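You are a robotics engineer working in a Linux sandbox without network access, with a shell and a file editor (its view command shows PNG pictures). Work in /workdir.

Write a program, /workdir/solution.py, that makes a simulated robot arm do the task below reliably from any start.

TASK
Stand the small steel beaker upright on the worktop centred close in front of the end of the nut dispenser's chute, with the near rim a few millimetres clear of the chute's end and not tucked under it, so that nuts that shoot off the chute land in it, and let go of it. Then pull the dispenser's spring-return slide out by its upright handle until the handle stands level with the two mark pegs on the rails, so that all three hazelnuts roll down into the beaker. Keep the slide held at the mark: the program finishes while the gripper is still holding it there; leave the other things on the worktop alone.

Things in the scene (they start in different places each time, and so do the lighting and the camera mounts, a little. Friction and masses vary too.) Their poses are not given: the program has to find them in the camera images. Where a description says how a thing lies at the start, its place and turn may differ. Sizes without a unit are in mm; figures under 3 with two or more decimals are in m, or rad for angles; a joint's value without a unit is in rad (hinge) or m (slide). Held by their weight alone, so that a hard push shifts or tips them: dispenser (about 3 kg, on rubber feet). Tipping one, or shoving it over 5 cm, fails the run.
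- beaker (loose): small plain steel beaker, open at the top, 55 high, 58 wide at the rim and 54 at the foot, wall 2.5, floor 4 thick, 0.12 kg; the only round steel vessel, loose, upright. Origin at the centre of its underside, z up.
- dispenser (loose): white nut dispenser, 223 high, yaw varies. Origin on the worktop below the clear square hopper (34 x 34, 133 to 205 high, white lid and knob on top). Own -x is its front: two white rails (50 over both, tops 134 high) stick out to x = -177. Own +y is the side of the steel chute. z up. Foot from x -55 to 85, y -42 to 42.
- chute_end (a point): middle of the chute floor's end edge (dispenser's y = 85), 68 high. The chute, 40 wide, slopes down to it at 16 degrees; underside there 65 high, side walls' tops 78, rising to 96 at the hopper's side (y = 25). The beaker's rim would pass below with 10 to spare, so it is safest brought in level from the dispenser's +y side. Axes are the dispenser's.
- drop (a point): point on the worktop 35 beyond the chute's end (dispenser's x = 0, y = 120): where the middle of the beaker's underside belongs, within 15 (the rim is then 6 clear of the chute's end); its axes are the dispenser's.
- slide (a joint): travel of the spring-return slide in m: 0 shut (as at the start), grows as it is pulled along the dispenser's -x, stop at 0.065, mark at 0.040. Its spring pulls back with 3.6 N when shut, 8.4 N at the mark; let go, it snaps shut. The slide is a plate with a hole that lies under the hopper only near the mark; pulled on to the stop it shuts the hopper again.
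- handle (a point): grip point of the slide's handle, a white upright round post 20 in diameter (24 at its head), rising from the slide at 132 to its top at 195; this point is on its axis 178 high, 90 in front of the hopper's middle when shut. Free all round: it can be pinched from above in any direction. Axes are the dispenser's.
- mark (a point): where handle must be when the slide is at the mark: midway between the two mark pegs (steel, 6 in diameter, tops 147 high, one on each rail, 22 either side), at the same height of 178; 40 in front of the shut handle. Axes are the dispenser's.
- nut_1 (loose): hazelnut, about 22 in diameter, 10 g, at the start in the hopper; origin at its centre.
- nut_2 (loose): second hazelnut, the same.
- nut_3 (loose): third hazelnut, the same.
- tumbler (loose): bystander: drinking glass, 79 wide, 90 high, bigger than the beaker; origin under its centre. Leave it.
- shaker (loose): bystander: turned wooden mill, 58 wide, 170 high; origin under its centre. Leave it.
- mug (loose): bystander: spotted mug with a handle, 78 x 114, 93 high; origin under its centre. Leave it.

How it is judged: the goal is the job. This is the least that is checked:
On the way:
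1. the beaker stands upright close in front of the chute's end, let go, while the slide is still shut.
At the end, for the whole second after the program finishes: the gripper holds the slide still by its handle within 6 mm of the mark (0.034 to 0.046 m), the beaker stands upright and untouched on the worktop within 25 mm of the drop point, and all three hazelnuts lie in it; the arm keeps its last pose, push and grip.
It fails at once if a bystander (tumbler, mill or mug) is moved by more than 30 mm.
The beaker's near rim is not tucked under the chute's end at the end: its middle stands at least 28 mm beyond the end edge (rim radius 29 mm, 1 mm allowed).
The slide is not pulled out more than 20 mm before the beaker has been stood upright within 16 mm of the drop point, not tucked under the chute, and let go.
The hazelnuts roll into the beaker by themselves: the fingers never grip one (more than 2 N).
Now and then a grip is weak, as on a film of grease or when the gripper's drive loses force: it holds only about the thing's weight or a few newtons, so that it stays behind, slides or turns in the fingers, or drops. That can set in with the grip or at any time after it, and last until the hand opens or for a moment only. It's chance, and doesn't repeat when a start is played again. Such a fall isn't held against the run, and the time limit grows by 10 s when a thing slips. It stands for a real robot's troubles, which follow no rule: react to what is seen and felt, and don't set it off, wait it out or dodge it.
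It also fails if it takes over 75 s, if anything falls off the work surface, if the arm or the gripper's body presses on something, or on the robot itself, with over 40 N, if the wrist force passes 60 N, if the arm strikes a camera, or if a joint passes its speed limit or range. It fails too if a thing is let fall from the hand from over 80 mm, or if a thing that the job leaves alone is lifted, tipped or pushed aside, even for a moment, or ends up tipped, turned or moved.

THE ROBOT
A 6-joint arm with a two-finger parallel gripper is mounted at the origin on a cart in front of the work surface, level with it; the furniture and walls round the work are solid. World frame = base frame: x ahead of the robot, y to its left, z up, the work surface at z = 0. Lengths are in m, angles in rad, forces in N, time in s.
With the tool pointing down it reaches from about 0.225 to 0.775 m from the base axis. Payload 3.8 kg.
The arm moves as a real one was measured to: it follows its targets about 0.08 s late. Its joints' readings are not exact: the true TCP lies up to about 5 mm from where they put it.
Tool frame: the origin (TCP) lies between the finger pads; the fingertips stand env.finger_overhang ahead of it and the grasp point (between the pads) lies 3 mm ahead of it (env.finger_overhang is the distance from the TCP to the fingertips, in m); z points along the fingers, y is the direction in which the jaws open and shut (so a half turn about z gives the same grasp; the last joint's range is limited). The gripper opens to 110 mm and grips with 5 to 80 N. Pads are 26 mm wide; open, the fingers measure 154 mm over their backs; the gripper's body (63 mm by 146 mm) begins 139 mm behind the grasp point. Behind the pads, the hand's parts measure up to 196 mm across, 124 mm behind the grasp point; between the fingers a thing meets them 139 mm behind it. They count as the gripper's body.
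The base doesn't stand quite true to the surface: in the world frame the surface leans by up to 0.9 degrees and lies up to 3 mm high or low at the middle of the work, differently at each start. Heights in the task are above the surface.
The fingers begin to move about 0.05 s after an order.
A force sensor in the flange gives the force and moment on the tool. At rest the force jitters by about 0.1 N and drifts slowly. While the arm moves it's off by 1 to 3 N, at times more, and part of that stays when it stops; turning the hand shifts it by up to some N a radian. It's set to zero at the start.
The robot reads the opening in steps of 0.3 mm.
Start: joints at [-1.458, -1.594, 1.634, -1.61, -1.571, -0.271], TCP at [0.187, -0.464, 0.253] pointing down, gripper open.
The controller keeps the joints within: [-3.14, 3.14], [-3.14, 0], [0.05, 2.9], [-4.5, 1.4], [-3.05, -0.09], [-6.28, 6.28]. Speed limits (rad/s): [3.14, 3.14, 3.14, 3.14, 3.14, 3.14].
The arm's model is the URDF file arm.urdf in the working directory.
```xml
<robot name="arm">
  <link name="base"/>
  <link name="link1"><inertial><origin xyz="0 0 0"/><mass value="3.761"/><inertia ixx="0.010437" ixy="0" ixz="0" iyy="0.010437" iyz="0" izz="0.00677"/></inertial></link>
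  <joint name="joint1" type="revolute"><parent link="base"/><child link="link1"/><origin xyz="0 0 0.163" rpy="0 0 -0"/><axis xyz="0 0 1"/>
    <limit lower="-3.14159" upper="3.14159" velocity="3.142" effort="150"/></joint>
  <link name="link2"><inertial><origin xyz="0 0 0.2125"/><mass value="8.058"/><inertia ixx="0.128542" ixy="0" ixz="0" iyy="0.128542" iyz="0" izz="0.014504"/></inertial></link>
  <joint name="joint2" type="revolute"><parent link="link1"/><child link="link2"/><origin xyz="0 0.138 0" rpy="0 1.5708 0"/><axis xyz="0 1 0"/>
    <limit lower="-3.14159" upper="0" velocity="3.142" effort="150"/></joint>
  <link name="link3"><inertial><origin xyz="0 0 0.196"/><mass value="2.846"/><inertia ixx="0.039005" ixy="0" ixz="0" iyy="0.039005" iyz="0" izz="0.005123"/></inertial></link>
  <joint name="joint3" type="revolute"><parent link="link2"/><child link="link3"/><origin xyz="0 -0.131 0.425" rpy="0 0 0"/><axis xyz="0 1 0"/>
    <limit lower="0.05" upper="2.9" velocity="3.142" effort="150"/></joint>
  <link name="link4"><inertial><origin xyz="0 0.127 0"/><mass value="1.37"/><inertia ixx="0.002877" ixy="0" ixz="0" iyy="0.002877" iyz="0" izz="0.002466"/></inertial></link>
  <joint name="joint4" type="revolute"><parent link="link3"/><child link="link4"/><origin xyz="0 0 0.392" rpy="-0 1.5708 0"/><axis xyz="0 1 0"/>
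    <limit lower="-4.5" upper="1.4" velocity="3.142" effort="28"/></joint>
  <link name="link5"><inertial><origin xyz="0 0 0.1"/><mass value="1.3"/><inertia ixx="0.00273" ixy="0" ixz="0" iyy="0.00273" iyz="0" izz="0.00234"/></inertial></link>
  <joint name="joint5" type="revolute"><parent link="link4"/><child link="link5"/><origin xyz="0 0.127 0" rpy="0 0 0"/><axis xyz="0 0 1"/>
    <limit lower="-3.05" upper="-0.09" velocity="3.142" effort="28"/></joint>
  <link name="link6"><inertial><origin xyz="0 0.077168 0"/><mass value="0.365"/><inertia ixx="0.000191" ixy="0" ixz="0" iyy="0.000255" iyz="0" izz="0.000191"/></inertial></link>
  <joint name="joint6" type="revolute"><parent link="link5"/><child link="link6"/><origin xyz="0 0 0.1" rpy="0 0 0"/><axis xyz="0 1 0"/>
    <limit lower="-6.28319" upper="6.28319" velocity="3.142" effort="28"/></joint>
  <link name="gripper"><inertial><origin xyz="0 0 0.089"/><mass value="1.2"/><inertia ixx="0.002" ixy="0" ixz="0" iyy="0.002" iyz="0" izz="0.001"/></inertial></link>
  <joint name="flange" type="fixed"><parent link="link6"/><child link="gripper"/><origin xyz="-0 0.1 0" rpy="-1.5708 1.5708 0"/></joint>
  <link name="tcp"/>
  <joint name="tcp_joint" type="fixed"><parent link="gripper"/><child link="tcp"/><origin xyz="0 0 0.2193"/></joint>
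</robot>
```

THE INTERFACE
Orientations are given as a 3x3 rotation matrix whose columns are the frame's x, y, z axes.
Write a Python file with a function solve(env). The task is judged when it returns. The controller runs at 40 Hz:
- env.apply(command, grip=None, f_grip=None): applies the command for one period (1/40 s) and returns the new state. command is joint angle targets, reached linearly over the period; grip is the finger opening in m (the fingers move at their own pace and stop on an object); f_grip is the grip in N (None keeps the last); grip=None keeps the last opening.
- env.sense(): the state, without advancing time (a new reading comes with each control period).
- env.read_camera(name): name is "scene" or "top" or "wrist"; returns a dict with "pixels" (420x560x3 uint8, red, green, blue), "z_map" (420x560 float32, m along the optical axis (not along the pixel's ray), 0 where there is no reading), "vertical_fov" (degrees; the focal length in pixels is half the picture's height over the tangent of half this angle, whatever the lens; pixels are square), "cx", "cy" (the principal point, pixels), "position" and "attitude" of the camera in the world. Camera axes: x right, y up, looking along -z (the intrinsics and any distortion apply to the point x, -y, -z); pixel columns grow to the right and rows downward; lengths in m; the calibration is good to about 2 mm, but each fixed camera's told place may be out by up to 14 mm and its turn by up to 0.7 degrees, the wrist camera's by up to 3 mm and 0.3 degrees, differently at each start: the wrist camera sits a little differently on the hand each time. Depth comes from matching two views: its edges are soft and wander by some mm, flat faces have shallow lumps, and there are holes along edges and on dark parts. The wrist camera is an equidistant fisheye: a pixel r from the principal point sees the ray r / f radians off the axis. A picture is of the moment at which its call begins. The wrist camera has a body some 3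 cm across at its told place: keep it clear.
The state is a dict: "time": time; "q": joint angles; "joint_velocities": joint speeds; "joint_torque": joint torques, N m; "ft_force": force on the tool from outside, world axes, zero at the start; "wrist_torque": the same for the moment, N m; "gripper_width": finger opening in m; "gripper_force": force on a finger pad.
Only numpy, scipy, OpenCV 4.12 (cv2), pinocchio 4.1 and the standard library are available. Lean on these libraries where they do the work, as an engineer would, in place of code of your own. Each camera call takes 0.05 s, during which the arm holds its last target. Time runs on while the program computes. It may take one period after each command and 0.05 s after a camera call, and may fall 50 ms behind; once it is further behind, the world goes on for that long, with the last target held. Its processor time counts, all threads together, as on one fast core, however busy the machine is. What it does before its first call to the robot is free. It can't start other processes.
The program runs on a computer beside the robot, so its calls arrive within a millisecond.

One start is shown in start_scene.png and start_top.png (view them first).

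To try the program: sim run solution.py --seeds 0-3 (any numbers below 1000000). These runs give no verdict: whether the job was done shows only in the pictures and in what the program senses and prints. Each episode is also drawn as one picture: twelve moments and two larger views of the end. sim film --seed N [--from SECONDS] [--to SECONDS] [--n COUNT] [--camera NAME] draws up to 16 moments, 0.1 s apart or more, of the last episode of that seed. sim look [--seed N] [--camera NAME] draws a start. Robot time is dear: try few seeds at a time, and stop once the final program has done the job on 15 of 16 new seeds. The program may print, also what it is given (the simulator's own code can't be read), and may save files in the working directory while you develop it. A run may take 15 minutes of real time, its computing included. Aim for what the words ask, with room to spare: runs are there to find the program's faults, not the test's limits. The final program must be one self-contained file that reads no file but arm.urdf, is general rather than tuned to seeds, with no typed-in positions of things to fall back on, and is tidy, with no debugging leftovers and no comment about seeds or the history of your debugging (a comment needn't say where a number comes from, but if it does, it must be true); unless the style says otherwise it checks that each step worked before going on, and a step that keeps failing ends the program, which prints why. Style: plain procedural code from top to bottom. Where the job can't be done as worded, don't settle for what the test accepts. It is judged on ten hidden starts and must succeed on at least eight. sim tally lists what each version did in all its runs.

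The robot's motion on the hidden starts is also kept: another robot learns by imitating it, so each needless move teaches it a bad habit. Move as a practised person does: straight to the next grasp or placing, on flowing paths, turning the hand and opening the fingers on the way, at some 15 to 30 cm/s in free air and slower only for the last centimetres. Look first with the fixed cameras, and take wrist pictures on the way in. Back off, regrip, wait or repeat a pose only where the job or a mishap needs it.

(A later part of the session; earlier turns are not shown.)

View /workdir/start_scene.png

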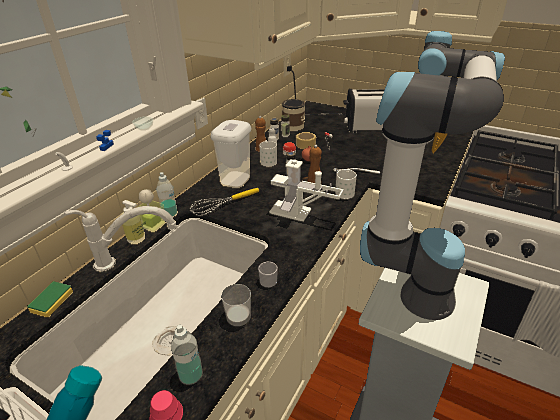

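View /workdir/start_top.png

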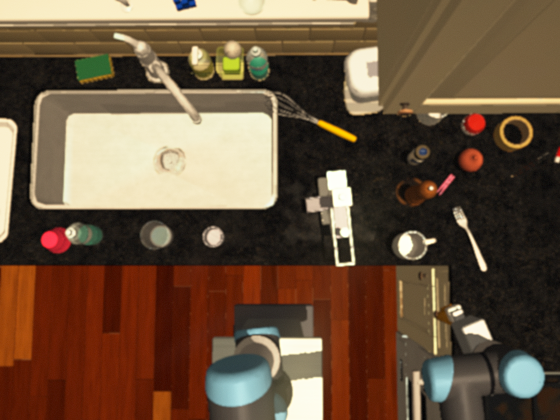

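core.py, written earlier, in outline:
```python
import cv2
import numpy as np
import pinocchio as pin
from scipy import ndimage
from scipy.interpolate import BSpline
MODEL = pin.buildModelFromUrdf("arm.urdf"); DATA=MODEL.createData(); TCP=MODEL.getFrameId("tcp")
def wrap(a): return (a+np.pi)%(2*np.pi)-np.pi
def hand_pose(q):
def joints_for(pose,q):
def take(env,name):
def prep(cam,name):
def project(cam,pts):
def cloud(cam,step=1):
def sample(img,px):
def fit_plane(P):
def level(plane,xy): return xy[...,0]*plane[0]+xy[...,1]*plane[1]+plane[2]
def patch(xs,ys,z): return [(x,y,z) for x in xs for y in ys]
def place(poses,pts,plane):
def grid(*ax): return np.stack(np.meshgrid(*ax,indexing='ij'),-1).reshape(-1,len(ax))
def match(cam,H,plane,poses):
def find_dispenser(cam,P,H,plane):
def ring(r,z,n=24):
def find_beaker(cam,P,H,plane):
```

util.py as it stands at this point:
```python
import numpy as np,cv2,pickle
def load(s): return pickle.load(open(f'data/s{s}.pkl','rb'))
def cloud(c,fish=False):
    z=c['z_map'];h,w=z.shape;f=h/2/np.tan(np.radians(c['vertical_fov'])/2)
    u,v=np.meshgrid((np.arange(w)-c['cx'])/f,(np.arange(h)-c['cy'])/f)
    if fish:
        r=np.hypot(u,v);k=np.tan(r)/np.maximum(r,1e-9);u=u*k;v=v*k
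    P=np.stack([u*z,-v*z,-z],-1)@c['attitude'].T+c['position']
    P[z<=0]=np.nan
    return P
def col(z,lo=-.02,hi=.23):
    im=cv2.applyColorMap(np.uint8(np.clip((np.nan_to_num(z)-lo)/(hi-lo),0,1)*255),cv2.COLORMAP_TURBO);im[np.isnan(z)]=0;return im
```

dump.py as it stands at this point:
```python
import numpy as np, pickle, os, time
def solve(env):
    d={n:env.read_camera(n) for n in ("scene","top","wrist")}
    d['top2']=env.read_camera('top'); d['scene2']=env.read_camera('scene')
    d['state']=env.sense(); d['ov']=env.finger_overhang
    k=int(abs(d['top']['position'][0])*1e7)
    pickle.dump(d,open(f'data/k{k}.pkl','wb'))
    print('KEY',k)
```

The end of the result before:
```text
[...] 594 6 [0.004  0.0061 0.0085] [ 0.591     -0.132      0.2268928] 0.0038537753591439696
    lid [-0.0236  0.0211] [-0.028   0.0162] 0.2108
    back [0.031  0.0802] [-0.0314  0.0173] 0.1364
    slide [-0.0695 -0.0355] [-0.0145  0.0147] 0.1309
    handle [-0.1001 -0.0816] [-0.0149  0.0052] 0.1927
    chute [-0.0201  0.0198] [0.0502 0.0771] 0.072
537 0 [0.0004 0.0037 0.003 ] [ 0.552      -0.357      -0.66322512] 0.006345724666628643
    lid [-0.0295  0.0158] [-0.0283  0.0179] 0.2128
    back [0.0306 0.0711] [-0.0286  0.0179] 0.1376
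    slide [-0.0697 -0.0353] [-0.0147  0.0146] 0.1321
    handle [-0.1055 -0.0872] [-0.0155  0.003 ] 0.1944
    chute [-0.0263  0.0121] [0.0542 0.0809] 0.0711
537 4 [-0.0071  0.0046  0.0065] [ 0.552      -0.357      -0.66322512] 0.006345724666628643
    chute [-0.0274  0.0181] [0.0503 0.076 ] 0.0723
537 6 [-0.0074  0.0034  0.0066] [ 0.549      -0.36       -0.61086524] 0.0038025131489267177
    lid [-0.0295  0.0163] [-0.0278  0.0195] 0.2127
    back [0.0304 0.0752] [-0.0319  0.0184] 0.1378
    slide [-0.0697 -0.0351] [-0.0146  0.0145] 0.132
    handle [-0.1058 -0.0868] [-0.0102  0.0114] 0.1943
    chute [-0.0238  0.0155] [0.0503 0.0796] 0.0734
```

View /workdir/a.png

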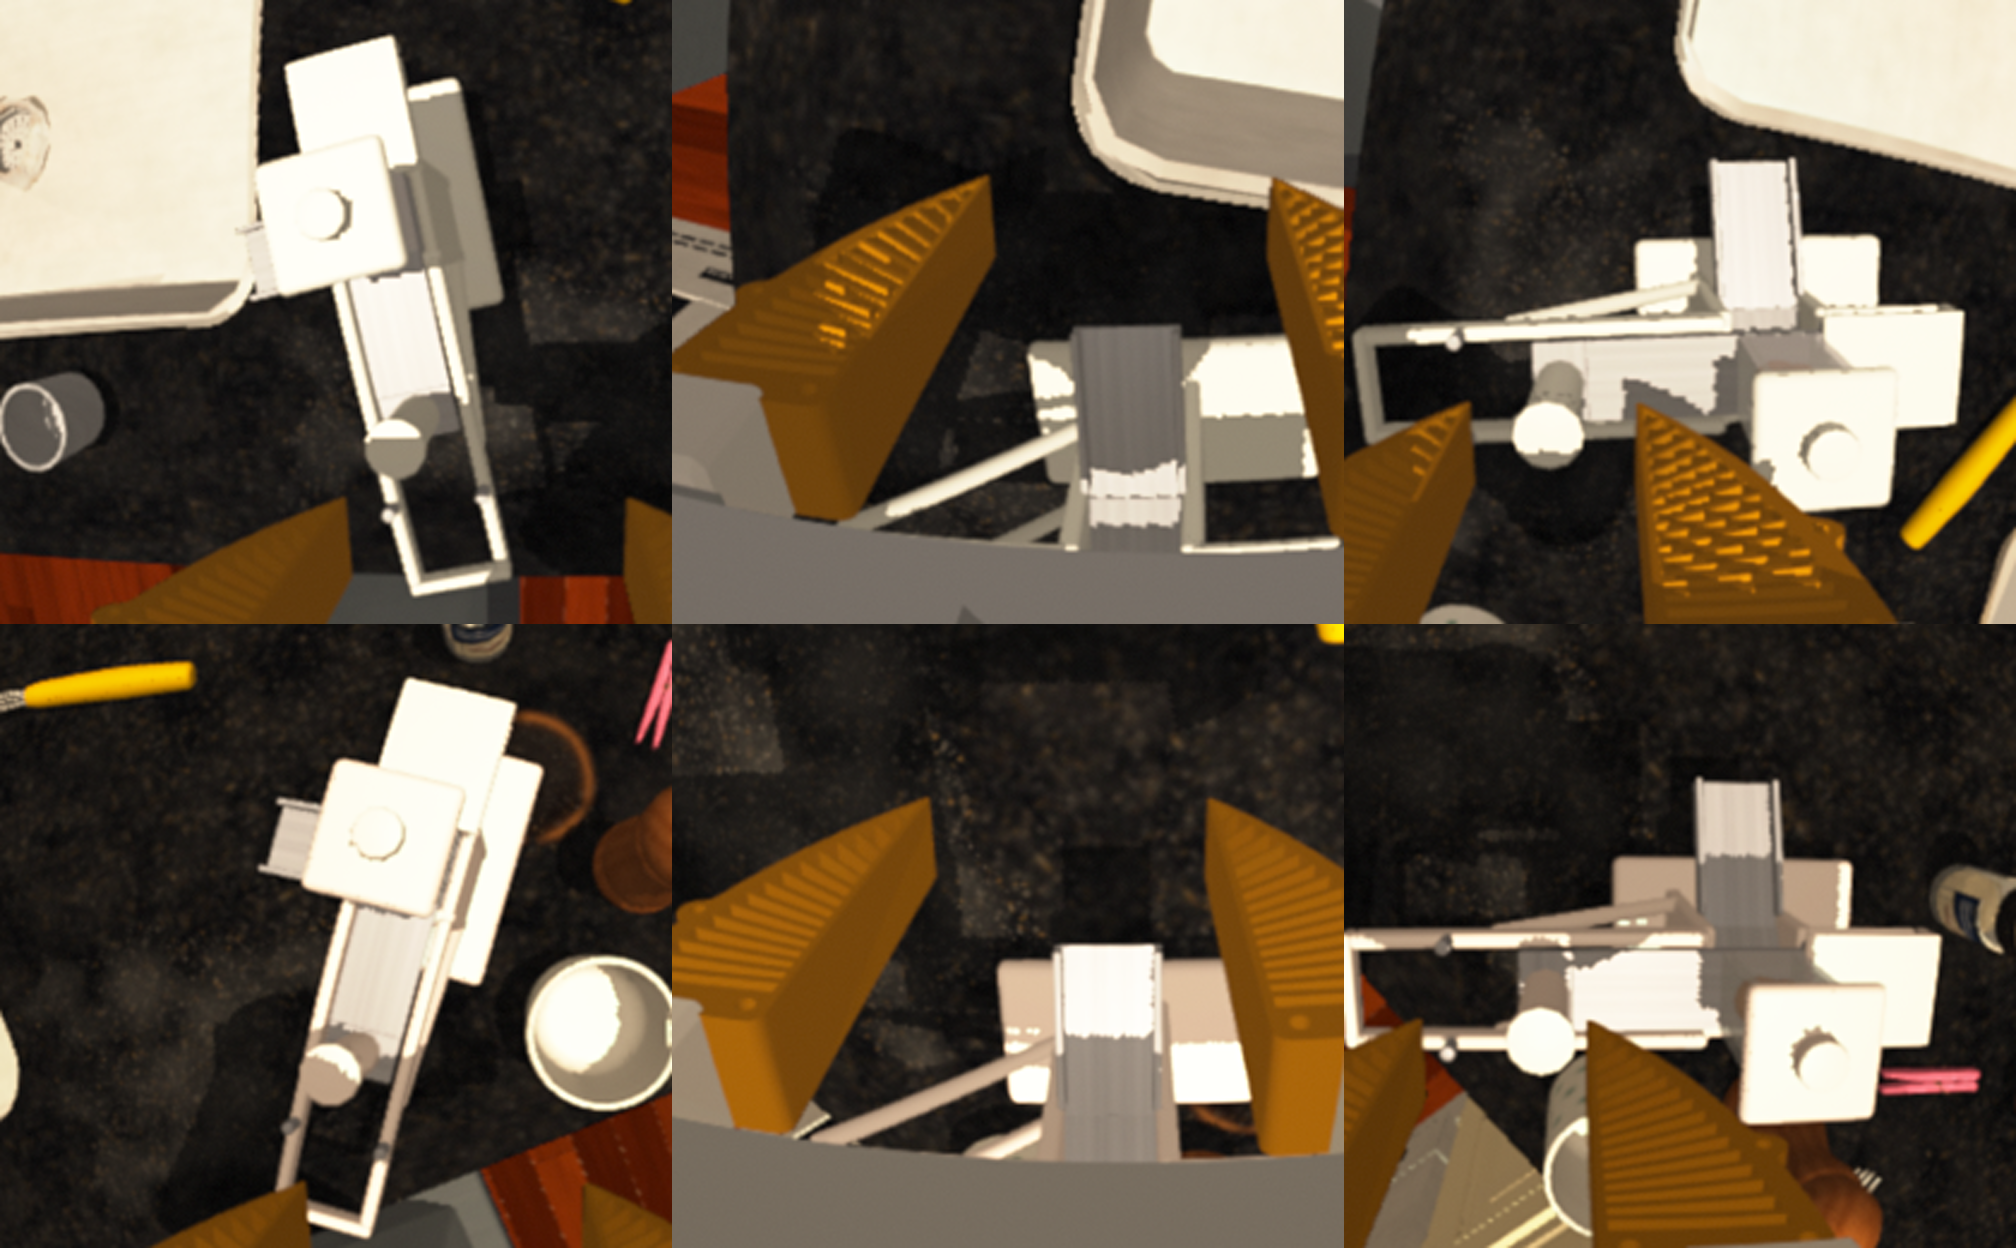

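```bash
cd /workdir; cat > t4.py <<'E'
from core import *
import pickle,time
from scipy.optimize import least_squares
def bil(img,px): return ndimage.map_coordinates(img,[px[...,1],px[...,0]],order=1,mode='nearest')
def colour(cam,c,reach):
    g=np.sqrt(cam['pixels'].min(2).astype(np.float32))
    for span,st in((reach,.002),(.002,.0005)):
        s=np.arange(-span,span+1e-6,st);C=c+grid(s,s,[0])
        at=lambda r:bil(g,project(cam,C[:,None]+ring(r,.055,36)))
        rim=at(.0277)
        sc=(np.clip(rim-at(.031),-3,3)+.5*np.clip(rim-at(.0245),-3,3)).mean(1)
        c=C[sc.argmax()]
    return c,sc.max()
def depth(P,c):
    p=P.reshape(-1,3);d=p-c;p=p[(np.hypot(d[:,0],d[:,1])<.036)&(d[:,2]>.015)&(d[:,2]<.06)]
    r=least_squares(lambda x:np.hypot(*(p[:,:2]-x[:2]).T)-x[2],np.r_[c[:2],.027],loss='soft_l1',f_scale=.001)
    q=P.reshape(-1,3)-c;fl=q[(np.hypot(q[:,0],q[:,1])<.015)&(q[:,2]<.03),2]
    return r.x,len(p),np.median(fl) if len(fl) else None
ims=[]
for f,ks in(('594',(1,2,3,4,5)),('537',(2,3))):
    d=pickle.load(open(f'data/e{f}.pkl','rb'));B=d['B']
    for k in ks:
        cam=d['pics'][k];P=cloud(cam);pl=fit_plane(P[::3,::3])
        t=time.time();c,sc=colour(cam,np.r_[B,level(pl,B)],.03);t=time.time()-t
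        print(f,k,c.round(4),sc.round(2),depth(P,c),round(t,3))
        px=project(cam,c+ring(.029,.055,24));u,v=px.mean(0).astype(int).clip(50,None)
        im=cv2.resize(cam['pixels'][v-50:v+50,u-50:u+50,::-1],None,fx=4,fy=4,interpolation=cv2.INTER_CUBIC)
        for p in px: cv2.circle(im,tuple(((p-[u-50,v-50]+.5)*4).astype(int)),1,(0,0,255),-1)
        ims.append(im)
ims.append(im*0)
cv2.imwrite('a.png',np.vstack([np.hstack(ims[:4]),np.hstack(ims[4:])]))
E
python t4.py
```

View /workdir/a.png

```text
594 1 [0.477 0.114 0.013] 3.92 (array([0.47663271, 0.11428284, 0.02671422]), 970, np.float64(0.01667021720400247)) 0.015
594 2 [0.48   0.118  0.0118] 4.0 (array([0.47953146, 0.11764593, 0.02617457]), 821, np.float64(0.0038464044934428555)) 0.015
594 3 [0.481  0.1195 0.0105] 3.38 (array([0.48108463, 0.12031991, 0.02649859]), 2368, np.float64(0.003897136486815351)) 0.016
594 4 [0.481  0.1165 0.0106] 3.98 (array([0.48170208, 0.11638874, 0.02669228]), 2197, np.float64(0.004009989789709571)) 0.016
594 5 [0.4785 0.1155 0.0115] 3.73 (array([0.47812576, 0.11543729, 0.0257007 ]), 1028, np.float64(0.0038689492103932827)) 0.016
537 2 [0.4155 0.2515 0.0058] 3.23 (array([0.41546613, 0.25118272, 0.02619686]), 1184, np.float64(0.003908067585565731)) 0.015
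537 3 [0.417  0.252  0.0057] 3.2 (array([0.41701281, 0.25266941, 0.02677664]), 2471, np.float64(0.003706345694577163)) 0.015
```

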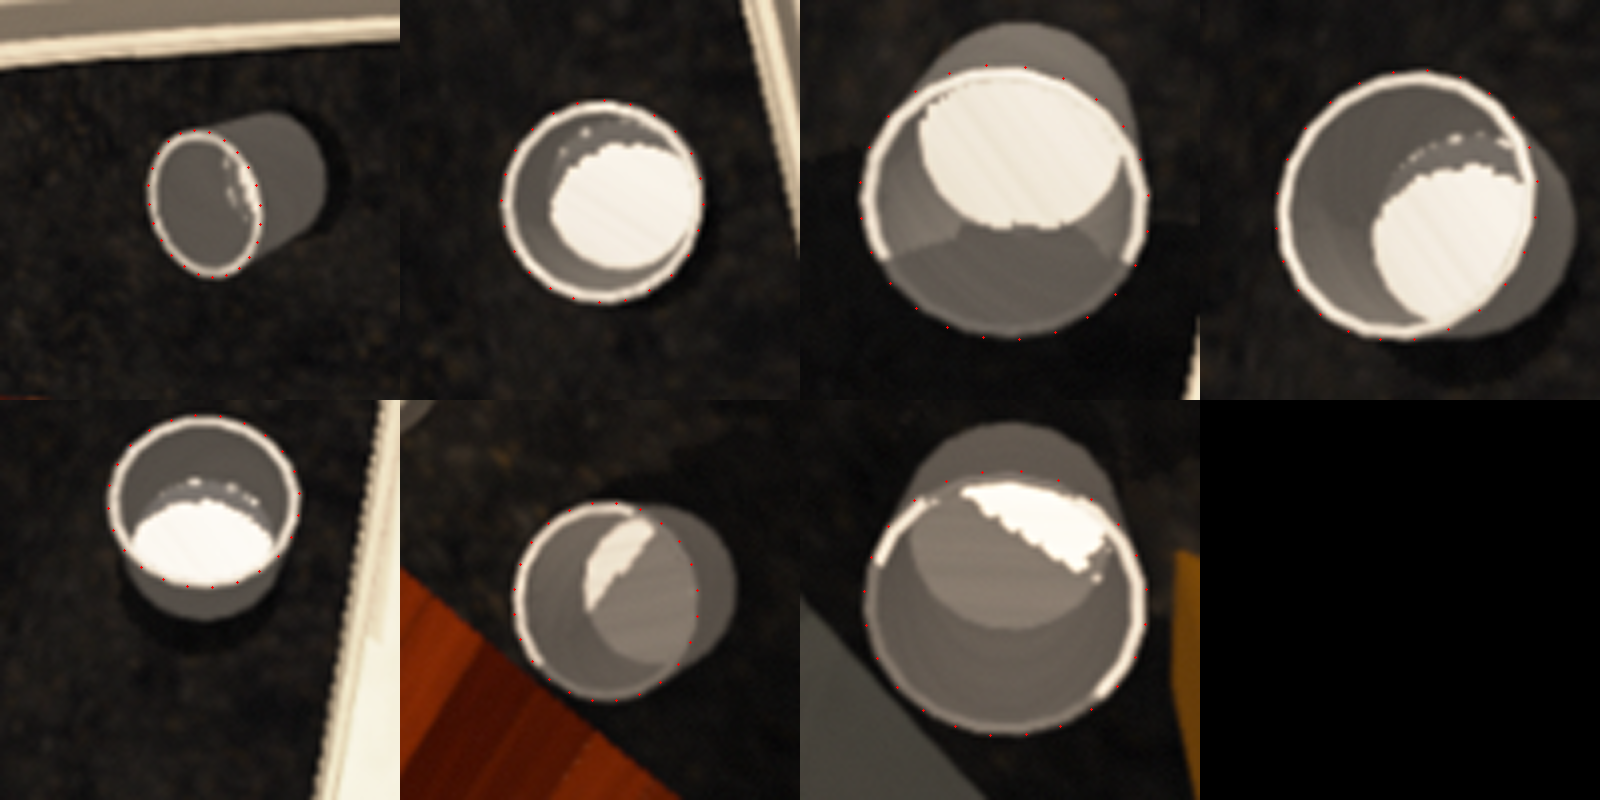

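```bash
cd /workdir; cat > solution.py <<'E'
"""Stand the beaker at the nut dispenser's chute, then hold the slide at its mark.

The top camera gives rough places; wrist pictures taken on the way in correct them.
A hand pose is (x, y, z, heading): the tool points down and the heading is the
direction from the tool's axis to the wrist camera's side. The dispenser's pose is
(x, y, yaw). A plane is (a, b, c) with z = a x + b y + c. Units: m, rad, N, s.
"""
import cv2
import numpy as np
import pinocchio as pin
from scipy import ndimage
from scipy.optimize import least_squares
from scipy.spatial import cKDTree

DT = 1 / 40
MODEL = pin.buildModelFromUrdf("arm.urdf")
DATA = MODEL.createData()
TCP = MODEL.getFrameId("tcp")
UP = np.array([0, 0, 1.0, 0])
REACH = 0.8
TRIES = 4

# The beaker, and how it is handled.
BEAKER_WIDTH = 0.058
BEAKER_HEIGHT = 0.055
BEAKER_FLOOR = 0.004
BEAKER_WALL_RADIUS = 0.0265
BEAKER_GRASP_HEIGHT = 0.041
BEAKER_OPENING = 0.082
BEAKER_GRIP = 18.0
CARRY_HEIGHT = 0.018  # low, so that a beaker that slips lands on its foot

# The dispenser in its own frame, and how its handle is held.
CHUTE_END = np.array([0, 0.085, 0.068])
DROP = np.array([0, 0.120, 0])
HANDLE_TOP = np.array([-0.090, 0, 0.195])
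HANDLE_GRASP_HEIGHT = 0.181
LID_HEIGHT = 0.212
RAIL_HEIGHT = 0.134
MARK = 0.040
HANDLE_OPENING = 0.058
HANDLE_GRIP = 35.0
NUT_RADIUS = 0.011


# ---------------------------------------------------------------- geometry

def wrap(angle):
    return (angle + np.pi) % (2 * np.pi) - np.pi


def grid(*axes):
    return np.stack(np.meshgrid(*axes, indexing="ij"), -1).reshape(-1, len(axes))


def ring(radius, height, count=24):
    angle = np.arange(count) * 2 * np.pi / count
    return np.c_[radius * np.cos(angle), radius * np.sin(angle), np.full(count, height)]


def turn(xy, angle):
    c, s = np.cos(angle), np.sin(angle)
    xy = np.asarray(xy)
    return np.stack([c * xy[..., 0] - s * xy[..., 1], s * xy[..., 0] + c * xy[..., 1]], -1)


def to_world(frame, xy):
    return frame[..., :2] + turn(xy, frame[..., 2])


def to_local(frame, xy):
    return turn(xy[..., :2] - frame[:2], -frame[2])


def level(plane, xy):
    return plane[0] * xy[..., 0] + plane[1] * xy[..., 1] + plane[2]


def middle(values):
    """Middle of a cluster's extent, ignoring a few strays."""
    return np.percentile(values, [3, 97], axis=0).mean(0)


# ---------------------------------------------------------------- cameras

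def look(env, name):
    """Take a picture and add its world points, the worktop's plane and heights above it."""
    view = dict(env.read_camera(name))
    rows, cols = view["z_map"].shape
    view["focal"] = rows / 2 / np.tan(np.radians(view["vertical_fov"]) / 2)
    u, v = np.meshgrid((np.arange(cols) - view["cx"]) / view["focal"],
                       (np.arange(rows) - view["cy"]) / view["focal"])
    if name == "wrist":
        off_axis = np.hypot(u, v) + 1e-9
        stretch = np.tan(off_axis) / off_axis
        u, v = u * stretch, v * stretch
    z = np.where(view["z_map"] > 0, view["z_map"], np.nan)
    view["points"] = np.stack([u * z, -v * z, -z], -1) @ view["attitude"].T + view["position"]
    view["plane"] = fit_worktop(view["points"][::4, ::4].reshape(-1, 3))
    view["heights"] = view["points"][..., 2] - level(view["plane"], view["points"])
    return view


def fit_worktop(points):
    points = points[(np.hypot(points[:, 0], points[:, 1]) < REACH) & (abs(points[:, 2]) < 0.05)]
    if len(points) < 100:
        raise RuntimeError("the worktop is not in the picture")
    counts, edges = np.histogram(points[:, 2], 25, (-0.05, 0.05))
    plane = np.array([0, 0, edges[counts.argmax()] + 0.002])
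    terms = np.c_[points[:, :2], np.ones(len(points))]
    for band in (0.015, 0.010, 0.006, 0.004):
        near = abs(terms @ plane - points[:, 2]) < band
        plane = np.linalg.lstsq(terms[near], points[near, 2], rcond=None)[0]
    return plane


def top_lookup(top, image, xy, height):
    """Values of an image of the top camera at places given by xy and height above the worktop."""
    z = level(top["plane"], xy) + height
    seen = (np.concatenate([xy, z[..., None]], -1) - top["position"]) @ top["attitude"]
    col = np.rint(top["cx"] - top["focal"] * seen[..., 0] / seen[..., 2]).astype(int)
    row = np.rint(top["cy"] + top["focal"] * seen[..., 1] / seen[..., 2]).astype(int)
    return image[row.clip(0, image.shape[0] - 1), col.clip(0, image.shape[1] - 1)]


def points_near(view, xy, radius, low, high):
    """Rows (x, y, height above the worktop) within an upright cylinder."""
    band = (view["heights"] > low) & (view["heights"] < high)
    points = np.c_[view["points"][band][:, :2], view["heights"][band]]
    return points[np.linalg.norm(points[:, :2] - xy, axis=1) < radius]


# ---------------------------------------------------------------- top camera

def find_dispenser(top):
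    """Match the heights of lid, slide, handle and chute, then centre on the lid and rails."""
    shape = np.r_[grid([-0.012, 0, 0.012], [-0.012, 0, 0.012], [LID_HEIGHT]),
                  grid([-0.07, -0.055, -0.04, 0.04, 0.055, 0.07], [-0.015, 0, 0.015], [RAIL_HEIGHT]),
                  grid([-0.01, 0, 0.01], [0.05, 0.06, 0.075], [0.074]),
                  [HANDLE_TOP]]
    lids = points_near(top, np.zeros(2), REACH, LID_HEIGHT - 0.02, LID_HEIGHT + 0.02)[:, :2]
    cells = np.unique(np.rint(lids / 0.008), axis=0) * 0.008
    if len(cells) == 0:
        raise RuntimeError("the dispenser is not in the top picture")
    yaws = np.radians(np.arange(-180, 180, 6))
    poses = np.c_[np.repeat(cells, len(yaws), 0), np.tile(yaws, len(cells))]
    seen = top_lookup(top, top["heights"], to_world(poses[:, None], shape[:, :2]), shape[:, 2])
    misfit = np.nan_to_num(np.minimum(abs(seen - shape[:, 2]), 0.03), nan=0.02).mean(1)
    if misfit.min() > 0.016:
        raise RuntimeError("nothing in the top picture has the dispenser's shape")
    pose = poses[misfit.argmin()]

    lid = middle(points_near(top, pose[:2], 0.045, LID_HEIGHT - 0.025, LID_HEIGHT + 0.025))[:2]
    pose = np.r_[lid, pose[2]]
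    deck = to_local(pose, points_near(top, lid, 0.12, RAIL_HEIGHT - 0.03, RAIL_HEIGHT + 0.02))
    deck = deck[abs(deck[:, 1]) < 0.045]
    along = middle(deck[deck[:, 0] > 0.035]) - middle(deck[deck[:, 0] < -0.045])
    return np.r_[lid, pose[2] + np.arctan2(along[1], along[0])]


def find_beaker(top):
    """The low, bright, colourless disc of the beaker's size with dark worktop round it."""
    bright = top["pixels"].min(2).astype(np.float32)
    heights = top["heights"]
    low = (heights > -0.01) & (heights < 0.06) & (np.linalg.norm(top["points"][..., :2], axis=-1) < REACH)
    spots = top["points"][low & (cv2.blur(bright, (9, 9)) > np.median(bright[low]) + 30)][:, :2]
    spots = np.unique(np.rint(spots / 0.004), axis=0) * 0.004

    def around(image, shape):
        return top_lookup(top, image, spots[:, None] + shape[:, :2], shape[:, 2])

    inside = np.percentile(around(bright, np.r_[ring(0.024, 0.05), ring(0.012, 0.05, 8)]), 15, axis=1)
    outside = np.percentile(around(bright, ring(0.036, 0.045)), 70, axis=1)
    ground = around(heights, ring(0.045, 0))
    on_worktop = (abs(ground) < 0.015).sum(1) > 0.4 * np.isfinite(ground).sum(1)
    too_tall = (around(heights, np.r_[ring(0.036, 0.07), ring(0.015, 0.07, 8)]) > 0.05).sum(1) > 4
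    score = (inside - outside) / (inside + outside + 10) * (on_worktop & ~too_tall)
    if len(score) == 0 or score.max() < 0.25:
        raise RuntimeError("the beaker is not in the top picture")
    return spots[score.argmax()]


def find_obstacles(top, beaker):
    """Places (x, y) of everything but the beaker that stands in a low hand's way."""
    points = points_near(top, np.zeros(2), REACH + 0.1, 0.03, 0.3)[:, :2]
    return points[np.linalg.norm(points - beaker, axis=1) > 0.045]


# ---------------------------------------------------------------- wrist camera

def measure_beaker(view, guess, reach):
    """(x, y, z) of the underside of the upright beaker within reach of the guess, or None."""
    grey = view["pixels"].min(2) > 0.55 * view["pixels"].max(2)
    steel = dict(view, heights=np.where(grey, view["heights"], np.nan))
    wall = points_near(steel, guess, reach + 0.04, 0.022, 0.062)[:, :2]
    if len(wall) < 100:
        return None
    steps = np.arange(-reach, reach + 1e-6, 0.003)
    centres = guess + grid(steps, steps)
    tree = cKDTree(wall[::max(1, len(wall) // 500)])
    outer, inner = (tree.query_ball_point(centres, BEAKER_WALL_RADIUS + side, return_length=True)
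                    for side in (0.004, -0.005))
    centre = centres[(outer - 2 * inner).argmax()]
    wall = wall[abs(np.linalg.norm(wall - centre, axis=1) - BEAKER_WALL_RADIUS) < 0.008]
    if len(wall) < 100:
        return None
    fit = least_squares(lambda c: np.linalg.norm(wall - c[:2], axis=1) - c[2],
                        np.r_[centre, BEAKER_WALL_RADIUS], loss="soft_l1", f_scale=0.001)
    centre, radius = fit.x[:2], fit.x[2]
    spokes = wall[abs(fit.fun) < 0.003] - centre
    sectors = np.histogram(np.arctan2(spokes[:, 1], spokes[:, 0]), 12, (-np.pi, np.pi))[0]
    floor = points_near(steel, centre, 0.018, -0.005, 0.04)[:, 2]
    if abs(radius - BEAKER_WALL_RADIUS) > 0.003 or (sectors > 3).sum() < 8 or len(floor) < 20:
        return None
    return np.r_[centre, level(view["plane"], centre) + np.median(floor) - BEAKER_FLOOR]


def measure_chute_end(view, dispenser):
    """(x, y) of the chute's end, or None."""
    guess = to_world(dispenser, CHUTE_END)
    points = to_local(dispenser, points_near(view, guess, 0.06, CHUTE_END[2] - 0.004, 0.09))
    cells = np.floor((points - [-0.06, 0.025]) / 0.002).astype(int).clip(0, 59)
    covered = np.zeros((60, 60), np.uint8)
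    covered[cells[:, 0], cells[:, 1]] = 1
    covered = cv2.morphologyEx(covered, cv2.MORPH_CLOSE, np.ones((2, 2)))
    labels, count = ndimage.label(ndimage.binary_opening(covered, np.ones((7, 4))))
    if count == 0:
        return None
    chute = ndimage.binary_dilation(labels == np.bincount(labels[labels > 0]).argmax())
    points = points[chute[cells[:, 0], cells[:, 1]]]
    lip = points[points[:, 1] > np.percentile(points[:, 1], 98) - 0.018]
    left, right = np.percentile(lip[:, 0], [2, 98])
    if not 0.030 < right - left < 0.048:
        return None
    x = (left + right) / 2
    return to_world(dispenser, [x, np.percentile(lip[abs(lip[:, 0] - x) < 0.012, 1], 98)])


def measure_handle(view, dispenser):
    """(x, y, z) of the handle's top, or None."""
    grey = view["pixels"].min(2) > 0.55 * view["pixels"].max(2)
    white = dict(view, heights=np.where(grey, view["heights"], np.nan))
    head = points_near(white, to_world(dispenser, HANDLE_TOP), 0.035, HANDLE_TOP[2] - 0.012, HANDLE_TOP[2] + 0.01)
    if len(head) < 100:
        return None
    head = head[head[:, 2] > np.percentile(head[:, 2], 80) - 0.005]
    if not (abs(np.ptp(np.percentile(head[:, :2], [2, 98], axis=0), axis=0) - 0.021) < 0.006).all():
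        return None
    centre = middle(head[:, :2])
    return np.r_[centre, level(view["plane"], centre) + np.median(head[:, 2])]


def count_nuts(view, beaker):
    return 3


# ---------------------------------------------------------------- motion

def hand_pose(q):
    pin.framesForwardKinematics(MODEL, DATA, q)
    frame = DATA.oMf[TCP]
    return np.r_[frame.translation, np.arctan2(-frame.rotation[1, 0], -frame.rotation[0, 0])]


def joints_for(pose, q):
    c, s = np.cos(pose[3]), np.sin(pose[3])
    goal = pin.SE3(np.array([[-c, -s, 0], [-s, c, 0], [0, 0, -1.0]]), np.array(pose[:3]))
    for _ in range(20):
        pin.framesForwardKinematics(MODEL, DATA, q)
        error = pin.log(DATA.oMf[TCP].actInv(goal)).vector
        if np.linalg.norm(error) < 1e-6:
            return q
        q = q + np.linalg.solve(pin.computeFrameJacobian(MODEL, DATA, q, TCP), error)
    raise RuntimeError(f"the hand cannot reach {np.round(pose, 3)}")


def round_corners(poses, cuts):
    """Closely spaced poses along straight legs whose corners are rounded from `cuts` before them."""
    poses = np.array(poses)
    legs = np.diff(poses, axis=0)
    lengths = np.linalg.norm(legs[:, :3], axis=1) + 1e-9
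    wanted = np.r_[0, cuts, 0]
    share = 1 / np.maximum(lengths, wanted[:-1] + wanted[1:])
    t = np.linspace(0, 1, 40)[:, None]
    line = [poses[:1]]
    for i, cut in enumerate(cuts):
        before, after = -legs[i] * cut * share[i], legs[i + 1] * cut * share[i + 1]
        line.append(poses[i + 1] + (1 - t) ** 2 * before + t ** 2 * after)
    line = np.vstack(line + [poses[-1:]])
    way = np.r_[0, np.cumsum(np.linalg.norm(np.diff(line, axis=0) * [1, 1, 1, 0.05], axis=1))]
    even = np.linspace(0, way[-1], 300)
    return np.stack([np.interp(even, way, column) for column in line.T], -1), even


def plan(poses, cuts=(), speed=0.28, creep=0.07, creep_length=0.02):
    """One hand pose per control period: at `speed`, easing off in bends and for the last stretch."""
    line, way = round_corners(poses, cuts)
    step = way[1] + 1e-9
    bend = np.linalg.norm(np.gradient(np.gradient(line[:, :3], step, axis=0), step, axis=0), axis=1)
    pace = np.minimum(speed, np.sqrt(1.0 / (bend + 1e-6)))
    pace[way > way[-1] - creep_length] = np.minimum(pace, creep)[way > way[-1] - creep_length]
    pace[[0, -1]] = 0
    pace = np.sqrt((pace ** 2 + 2 * 0.7 * abs(way[:, None] - way)).min(1))
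    times = np.r_[0, np.cumsum(2 * step / (pace[1:] + pace[:-1] + 1e-9))]
    reached = np.interp(np.arange(-1, times[-1] / DT + 3) * DT, times, way)
    reached = ndimage.uniform_filter1d(reached, 5, mode="nearest")
    return np.stack([np.interp(reached, way, column) for column in line.T], -1)


def steer(path, shift, done_before):
    """The path with `shift` blended in smoothly, in full from `done_before` metres short of its end."""
    steps = max(split_at(path, done_before), min(len(path), 10))
    t = np.minimum(np.arange(1, len(path) + 1) / steps, 1)[:, None]
    return path + t * t * (3 - 2 * t) * shift


def split_at(path, distance):
    """Index from which the path stays within `distance` of its end."""
    return int((np.linalg.norm(path[:, :3] - path[-1, :3], axis=1) < distance).argmax())


def follow(env, arm, path, grip=None, force=None, stop=None):
    """Run along the path; False if `stop(state)` cut it short."""
    for pose in path:
        arm["q"], arm["pose"] = joints_for(pose, arm["q"]), pose
        state = env.apply(arm["q"], grip, force)
        if stop and stop(state):
            return False
    return True


def hold(env, arm, seconds, stop=None):
    return follow(env, arm, [arm["pose"]] * round(seconds / DT), stop=stop)


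def close_fingers(env, arm, force):
    """Close until the fingers rest on something; return their opening."""
    widths = []
    for _ in range(60):
        state = env.apply(arm["q"], 0.0, force)
        widths.append(state["gripper_width"])
        if len(widths) > 5 and np.ptp(widths[-3:]) < 0.0004:
            break
    return widths[-1]


def open_fingers(env, arm, opening):
    for _ in range(40):
        if env.apply(arm["q"], opening)["gripper_width"] > opening - 0.006:
            return
    raise RuntimeError("the fingers do not open")


# ---------------------------------------------------------------- the beaker

def work_heading(arm, dispenser):
    """Jaws along the slide, with the wrist camera on the chute's side, clear of the hopper."""
    heading = dispenser[2] + np.pi / 2
    q = arm["q"]
    square = arm["pose"][3] + q[5] - q[0] + np.arctan2(dispenser[1], dispenser[0])
    return square + np.pi / 2 + wrap(heading - square - np.pi / 2)


def grasp_heading(beaker, wanted, obstacles):
    """The heading nearest to the wanted one that leaves room round both fingers."""
    fingers = grid([-0.013, 0.013], [-0.07, -0.055, -0.04, 0.04, 0.055, 0.07])
    turns = np.radians(np.arange(-60, 61, 5))
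    room = cKDTree(obstacles).query(beaker + turn(fingers, (wanted + turns)[:, None]))[0].min(1)
    return wanted + turns[(np.minimum(room, 0.025) - 0.002 * abs(turns)).argmax()]


def reach_for_beaker(env, arm, scene):
    """Go down round the beaker, correcting its place from a wrist picture on the way."""
    start, beaker = arm["pose"], scene["beaker"]
    heading = grasp_heading(beaker[:2], scene["heading"], scene["obstacles"])
    goal = np.r_[beaker, heading] + BEAKER_GRASP_HEIGHT * UP
    above = goal + 0.11 * UP
    poses, cuts = [start, above, goal], [0.06]
    start_side, goal_side = to_local(scene["dispenser"], np.array([start, goal]))[:, 1]
    if start_side < 0.1:
        # Stay higher than the dispenser until it is passed.
        past = start + (above - start) * min((0.1 - start_side) / (goal_side - start_side), 0.75)
        past[2] = max(start[2], LID_HEIGHT + 0.05)
        poses, cuts = [start, past, above, goal], [0.1, 0.07]
    path = plan(poses, cuts)
    k = split_at(path, 0.17)
    follow(env, arm, path[:k], BEAKER_OPENING)
    seen = measure_beaker(look(env, "wrist"), beaker[:2], 0.045)
    if seen is None:
        raise RuntimeError("the wrist camera does not find the beaker standing where it should")
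    if not scene["aligned"]:
        # The top camera's error is much the same for everything it found.
        error = seen[:2] - beaker[:2]
        scene["top_error"], scene["aligned"] = error, True
        scene["dispenser"][:2] += error
        scene["obstacles"] += error
    scene["beaker"] = seen
    follow(env, arm, steer(path[k:], np.r_[seen - beaker, 0], 0.07))


def carry_corner(scene, start, end):
    """A point to carry the beaker through, so that it keeps over the worktop and clear of things."""
    top, tree = scene["top"], cKDTree(scene["obstacles"])
    across = turn(end - start, np.pi / 2)
    best = None
    for share, aside in grid([0.5, 0.7, 0.85], np.arange(-0.4, 0.41, 0.05)):
        corner = start + share * (end - start) + aside * across
        line = np.r_[np.linspace(start, corner, 30), np.linspace(corner, end, 30)]
        steps = np.linalg.norm(np.diff(line, axis=0), axis=1)
        foot = line[1:, None] + ring(0.025, 0, 8)[:, :2] - scene["top_error"]
        overhang = (top_lookup(top, top["heights"], foot, 0) < -0.02).mean(1)
        crowding = np.maximum(0.065 - tree.query(line[1:])[0], 0)
        cost = steps @ (1 + 2 * overhang + 200 * crowding)
        if best is None or cost < best[0]:
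            best = cost, corner
    return best[1]


def beaker_in_hand(env, view):
    """The beaker's underside relative to the hand at the view's moment, or None if it is not held."""
    beaker = measure_beaker(view, view["hand"][:2], 0.015)
    if beaker is None:
        return None
    offset = beaker - view["hand"][:3]
    return np.r_[turn(offset, -view["hand"][3]), offset[2]]


def look_from_hand(env):
    hand = hand_pose(env.sense()["q"])
    return dict(look(env, "wrist"), hand=hand)


def carry_beaker(env, arm, scene):
    """Grip the beaker and stand it at the drop point; False if it slips on the way."""
    width = close_fingers(env, arm, BEAKER_GRIP)
    if abs(width - BEAKER_WIDTH) > 0.006:
        return False

    def slipping(state):
        return abs(state["gripper_width"] - width) > 0.002

    start, dispenser = arm["pose"], scene["dispenser"]
    drop = to_world(dispenser, DROP)
    rise = level(scene["top"]["plane"], drop) - level(scene["top"]["plane"], start)
    goal = np.r_[drop, start[2] + rise, scene["heading"]]
    outward = np.r_[turn([0, 1], dispenser[2]), 0, 0]
    lifted = start + CARRY_HEIGHT * UP
    gate = goal + 0.03 * outward + CARRY_HEIGHT * UP
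    corner = np.r_[carry_corner(scene, start[:2], gate[:2]), (lifted[2:] + gate[2:]) / 2]
    path = plan([start, lifted, corner, gate, goal + 0.008 * outward + 0.005 * UP, goal + 0.004 * UP, goal],
                [0.012, 0.08, 0.015, 0.004, 0.003], speed=0.22, creep=0.06, creep_length=0.035)
    lift_end = int((path[:, 2] > lifted[2] - 0.003).argmax()) + 3
    k = max(split_at(path, 0.036), lift_end)

    if not follow(env, arm, path[:lift_end], stop=slipping):
        return False
    held = beaker_in_hand(env, look_from_hand(env))
    if held is None or held[2] < -BEAKER_GRASP_HEIGHT - 0.008:
        return False
    if not follow(env, arm, path[lift_end:k], stop=slipping):
        return False

    # One picture shows both the beaker in the hand and the chute's end.
    view = look_from_hand(env)
    held, chute_end = beaker_in_hand(env, view), measure_chute_end(view, dispenser)
    if held is None or held[2] < -BEAKER_GRASP_HEIGHT - 0.008:
        return False
    if chute_end is not None:
        dispenser[:2] += chute_end - to_world(dispenser, CHUTE_END)
    drop = to_world(dispenser, DROP)
    scene["jaw_middle"] = held[1]
    target = np.r_[drop - turn(held, goal[3]), level(view["plane"], drop) - held[2] - 0.0005, goal[3]]
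    scene["beaker"] = np.r_[drop, level(view["plane"], drop)]
    if not follow(env, arm, steer(path[k:], target - goal, 0.006), stop=slipping):
        return False
    hold(env, arm, 0.05)
    open_fingers(env, arm, BEAKER_OPENING)
    return True


def find_slipped_beaker(env, arm, scene):
    """Set the beaker down if it still hangs in the fingers, let go, rise and see where it stands."""
    raise RuntimeError("slip")


# ---------------------------------------------------------------- the slide

def reach_for_handle(env, arm, scene):
    """Rise from the beaker and go round the handle; False if the beaker is seen to stand wrong."""
    start, dispenser = arm["pose"], scene["dispenser"]
    ground = scene["beaker"][2]
    goal = np.r_[to_world(dispenser, HANDLE_TOP), ground + HANDLE_GRASP_HEIGHT, scene["heading"]]
    beside = goal + np.r_[turn([0, 0.085], dispenser[2]), 0.02, 0]
    path = plan([start, start + 0.095 * UP, beside, goal], [0.04, 0.035], creep_length=0.03)
    clear = int((path[:, 2] > start[2] + 0.06).argmax())
    k = split_at(path, 0.058)
    follow(env, arm, path[:clear])
    follow(env, arm, path[clear:k], HANDLE_OPENING)

    view = look(env, "wrist")
    beaker = measure_beaker(view, scene["beaker"][:2], 0.03)
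    chute_end, handle = measure_chute_end(view, dispenser), measure_handle(view, dispenser)
    if beaker is None or chute_end is None or handle is None:
        raise RuntimeError(f"not seen {beaker} {chute_end} {handle}")
    span, own_span = chute_end - handle[:2], CHUTE_END - HANDLE_TOP
    dispenser[2] += wrap(np.arctan2(span[1], span[0]) - np.arctan2(own_span[1], own_span[0]) - dispenser[2])
    dispenser[:2] += chute_end - to_world(dispenser, CHUTE_END)
    scene["beaker"] = beaker
    print("beaker off", to_local(dispenser, beaker) - DROP[:2], "span", np.linalg.norm(span), "jaw", scene["jaw_middle"], dispenser)

    # Aim a little to the front, so that the closing fingers draw on the spring and not on the stop.
    aim = turn([scene["jaw_middle"] - 0.0015, 0], dispenser[2])
    target = np.r_[handle[:2] + aim, handle[2] - HANDLE_TOP[2] + HANDLE_GRASP_HEIGHT, goal[3]]
    follow(env, arm, steer(path[k:], target - goal, 0.02))
    return True


def pull_slide(env, arm, scene):
    width = close_fingers(env, arm, HANDLE_GRIP)
    start, dispenser = arm["pose"], scene["dispenser"]
    goal = start + np.r_[turn([0.0015 - MARK, 0], dispenser[2]), 0, 0]
    follow(env, arm, plan([start, goal], speed=0.08, creep=0.05, creep_length=0.01))
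    for _ in range(4):
        hold(env, arm, 0.4)
        view = look_from_hand(env)
        chute_end = measure_chute_end(view, dispenser)
        print(width, env.sense()["gripper_width"], env.sense()["ft_force"], chute_end is not None and turn(chute_end - view["hand"][:2], -dispenser[2]) + [scene["jaw_middle"] - .09, -.085])


def solve(env):
    q = np.array(env.sense()["q"])
    arm = {"q": q, "pose": hand_pose(q)}
    top = look(env, "top")
    dispenser, beaker = find_dispenser(top), find_beaker(top)
    scene = {"top": top, "dispenser": dispenser, "beaker": np.r_[beaker, 0], "aligned": False,
             "obstacles": find_obstacles(top, beaker), "heading": work_heading(arm, dispenser)}
    print(dispenser, beaker, scene["heading"])
    reach_for_beaker(env, arm, scene)
    print(dispenser)
    if not carry_beaker(env, arm, scene):
        find_slipped_beaker(env, arm, scene)
    print(dispenser)
    reach_for_handle(env, arm, scene)
    pull_slide(env, arm, scene)
E
cat > rec.py <<'E'

import pickle as _p, types as _t, traceback as _tb
_solve=solve
def solve(env):
    log=[];pics=[]
    def apply(q,grip=None,f=None):
        s=env.apply(q,grip,f);log.append((q,grip,f,s));return s
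    def cam(n):
        s=env.sense();c=env.read_camera(n);pics.append((n,s,c));return c
    e=_t.SimpleNamespace(apply=apply,read_camera=cam,sense=env.sense,finger_overhang=env.finger_overhang)
    np.set_printoptions(precision=4,suppress=True)
    try: _solve(e)
    except Exception: print(_tb.format_exc())
    if EXTRA:
        for _ in range(40): e.apply(log[-1][0])
        cam('wrist')
    k=int(abs(pics[0][2]['position'][0])*1e7);print('KEY',k)
    _p.dump(dict(log=log,pics=pics),open(f'data/k{k}.pkl','wb'))
EXTRA=True
E
cat > run.sh <<'E'
cat solution.py $2 rec.py > dev.py; sim run dev.py --seeds $1 > out.txt; grep -v -e KEY -e drawn -e 'printed:' out.txt | sed 's/peaks (.*limit)//'
python - <<'P'
import re,os
for s,k in re.findall(r'seed (\d+): .*?KEY (\d+)',open('out.txt').read(),re.S): os.rename(f'data/k{k}.pkl',f'data/r{s}.pkl')
P
E
cat > t5.py <<'E'
from solution import *
from util import load
import types,time
np.set_printoptions(precision=3,suppress=True)
for s in range(12):
    d=load(s);o=[]
    for n in('top','top2'):
        t=time.time();top=look(types.SimpleNamespace(read_camera=lambda _:d[n]),'top');D=find_dispenser(top);o+=[D,find_beaker(top)]
    q=d['state']['q'];print(s,*o,round(time.time()-t,2),work_heading(dict(q=q,pose=hand_pose(q)),D)-D[2])
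E
python t5.py
```

```text
0 [ 0.598 -0.136  0.191] [0.484 0.124] [ 0.595 -0.137  0.194] [0.484 0.124] 0.06 1.5707963267948968
1 [ 0.644 -0.14   0.669] [0.472 0.004] [ 0.644 -0.138  0.67 ] [0.472 0.004] 0.06 1.5707963267948966
2 [ 0.573 -0.307 -0.367] [0.488 0.084] [ 0.572 -0.305 -0.411] [0.488 0.084] 0.06 1.5707963267948966
3 [ 0.556 -0.33  -0.402] [0.472 0.144] [ 0.555 -0.328 -0.441] [0.476 0.14 ] 0.06 1.5707963267948968
4 [ 0.534 -0.097  0.231] [0.416 0.3  ] [ 0.531 -0.096  0.237] [0.412 0.3  ] 0.07 1.5707963267948968
5 [ 0.539 -0.257 -0.042] [0.476 0.104] [ 0.537 -0.258 -0.037] [0.476 0.104] 0.06 1.5707963267948966
6 [ 0.578 -0.222  0.285] [0.448 0.136] [ 0.579 -0.221  0.28 ] [0.448 0.136] 0.07 1.5707963267948966
7 [ 0.568 -0.324 -0.109] [0.46  0.048] [ 0.569 -0.325 -0.107] [0.46  0.048] 0.07 1.5707963267948966
8 [ 0.55  -0.196  0.363] [0.408 0.148] [ 0.552 -0.197  0.349] [0.412 0.144] 0.07 1.5707963267948966
9 [ 0.555 -0.272  0.162] [0.468 0.22 ] [ 0.554 -0.272  0.178] [0.468 0.22 ] 0.06 1.5707963267948966
10 [ 0.539 -0.349 -0.655] [0.416 0.264] [ 0.542 -0.351 -0.655] [0.416 0.26 ] 0.07 1.5707963267948966
11 [ 0.538 -0.254 -0.163] [ 0.432 -0.036] [ 0.536 -0.252 -0.137] [ 0.432 -0.036] 0.07 1.5707963267948961
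```

```bash
cd /workdir; python - <<'E'
import re
s=open('solution.py').read()
s=re.sub(r'def work_heading.*?\n\n\n','',s,flags=re.S,count=1).replace('work_heading(arm, dispenser)','dispenser[2] + np.pi / 2')
open('solution.py','w').write(s)
E
bash run.sh 0,10
```

```text
seed 0: ran (9.47 s)
  : {'wrist_N': 5.28, 'joint_speed': 0.26}
    [ 0.5986 -0.1355  0.1801] [0.484 0.124] 1.750909873367592
    [ 0.594  -0.141   0.1801]
    [ 0.591  -0.1379  0.1801]
    Traceback (most recent call last):
      File "/workdir/dev.py", line 548, in solve
        try: _solve(e)
             ~~~~~~^^^
      File "/workdir/dev.py", line 535, in solve
        reach_for_handle(env, arm, scene)
        ~~~~~~~~~~~~~~~~^^^^^^^^^^^^^^^^^
      File "/workdir/dev.py", line 496, in reach_for_handle
        raise RuntimeError(f"not seen {beaker} {chute_end} {handle}")
    RuntimeError: not seen None [ 0.5745 -0.057 ] [ 0.5043 -0.1543  0.2017]
    
seed 10: ran (15.07 s)
  : {'wrist_N': 9.21, 'joint_speed': 0.29}
    [ 0.5407 -0.349  -0.6454] [0.416 0.264] 0.9254115634699208
    [ 0.541  -0.3609 -0.6454]
    [ 0.5391 -0.3592 -0.6454]
    beaker off [-0.0039  0.0005] span 0.11963752607263059 jaw 0.0017540806162831364 [ 0.5383 -0.359  -0.6732]
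    0.019152000000000002 0.019152000000000002 [ 9.3789 -8.2868 -1.5098] [ 0.0357 -0.003 ]
    0.019152000000000002 0.019152000000000002 [ 9.1761 -8.153  -1.3557] [ 0.0357 -0.0026]
    0.019152000000000002 0.019152000000000002 [ 9.496  -8.3856 -1.411 ] [ 0.0356 -0.0024]
    0.019152000000000002 0.019152000000000002 [ 9.3846 -8.4841 -1.1753] [ 0.0351 -0.0032]
2 run
```

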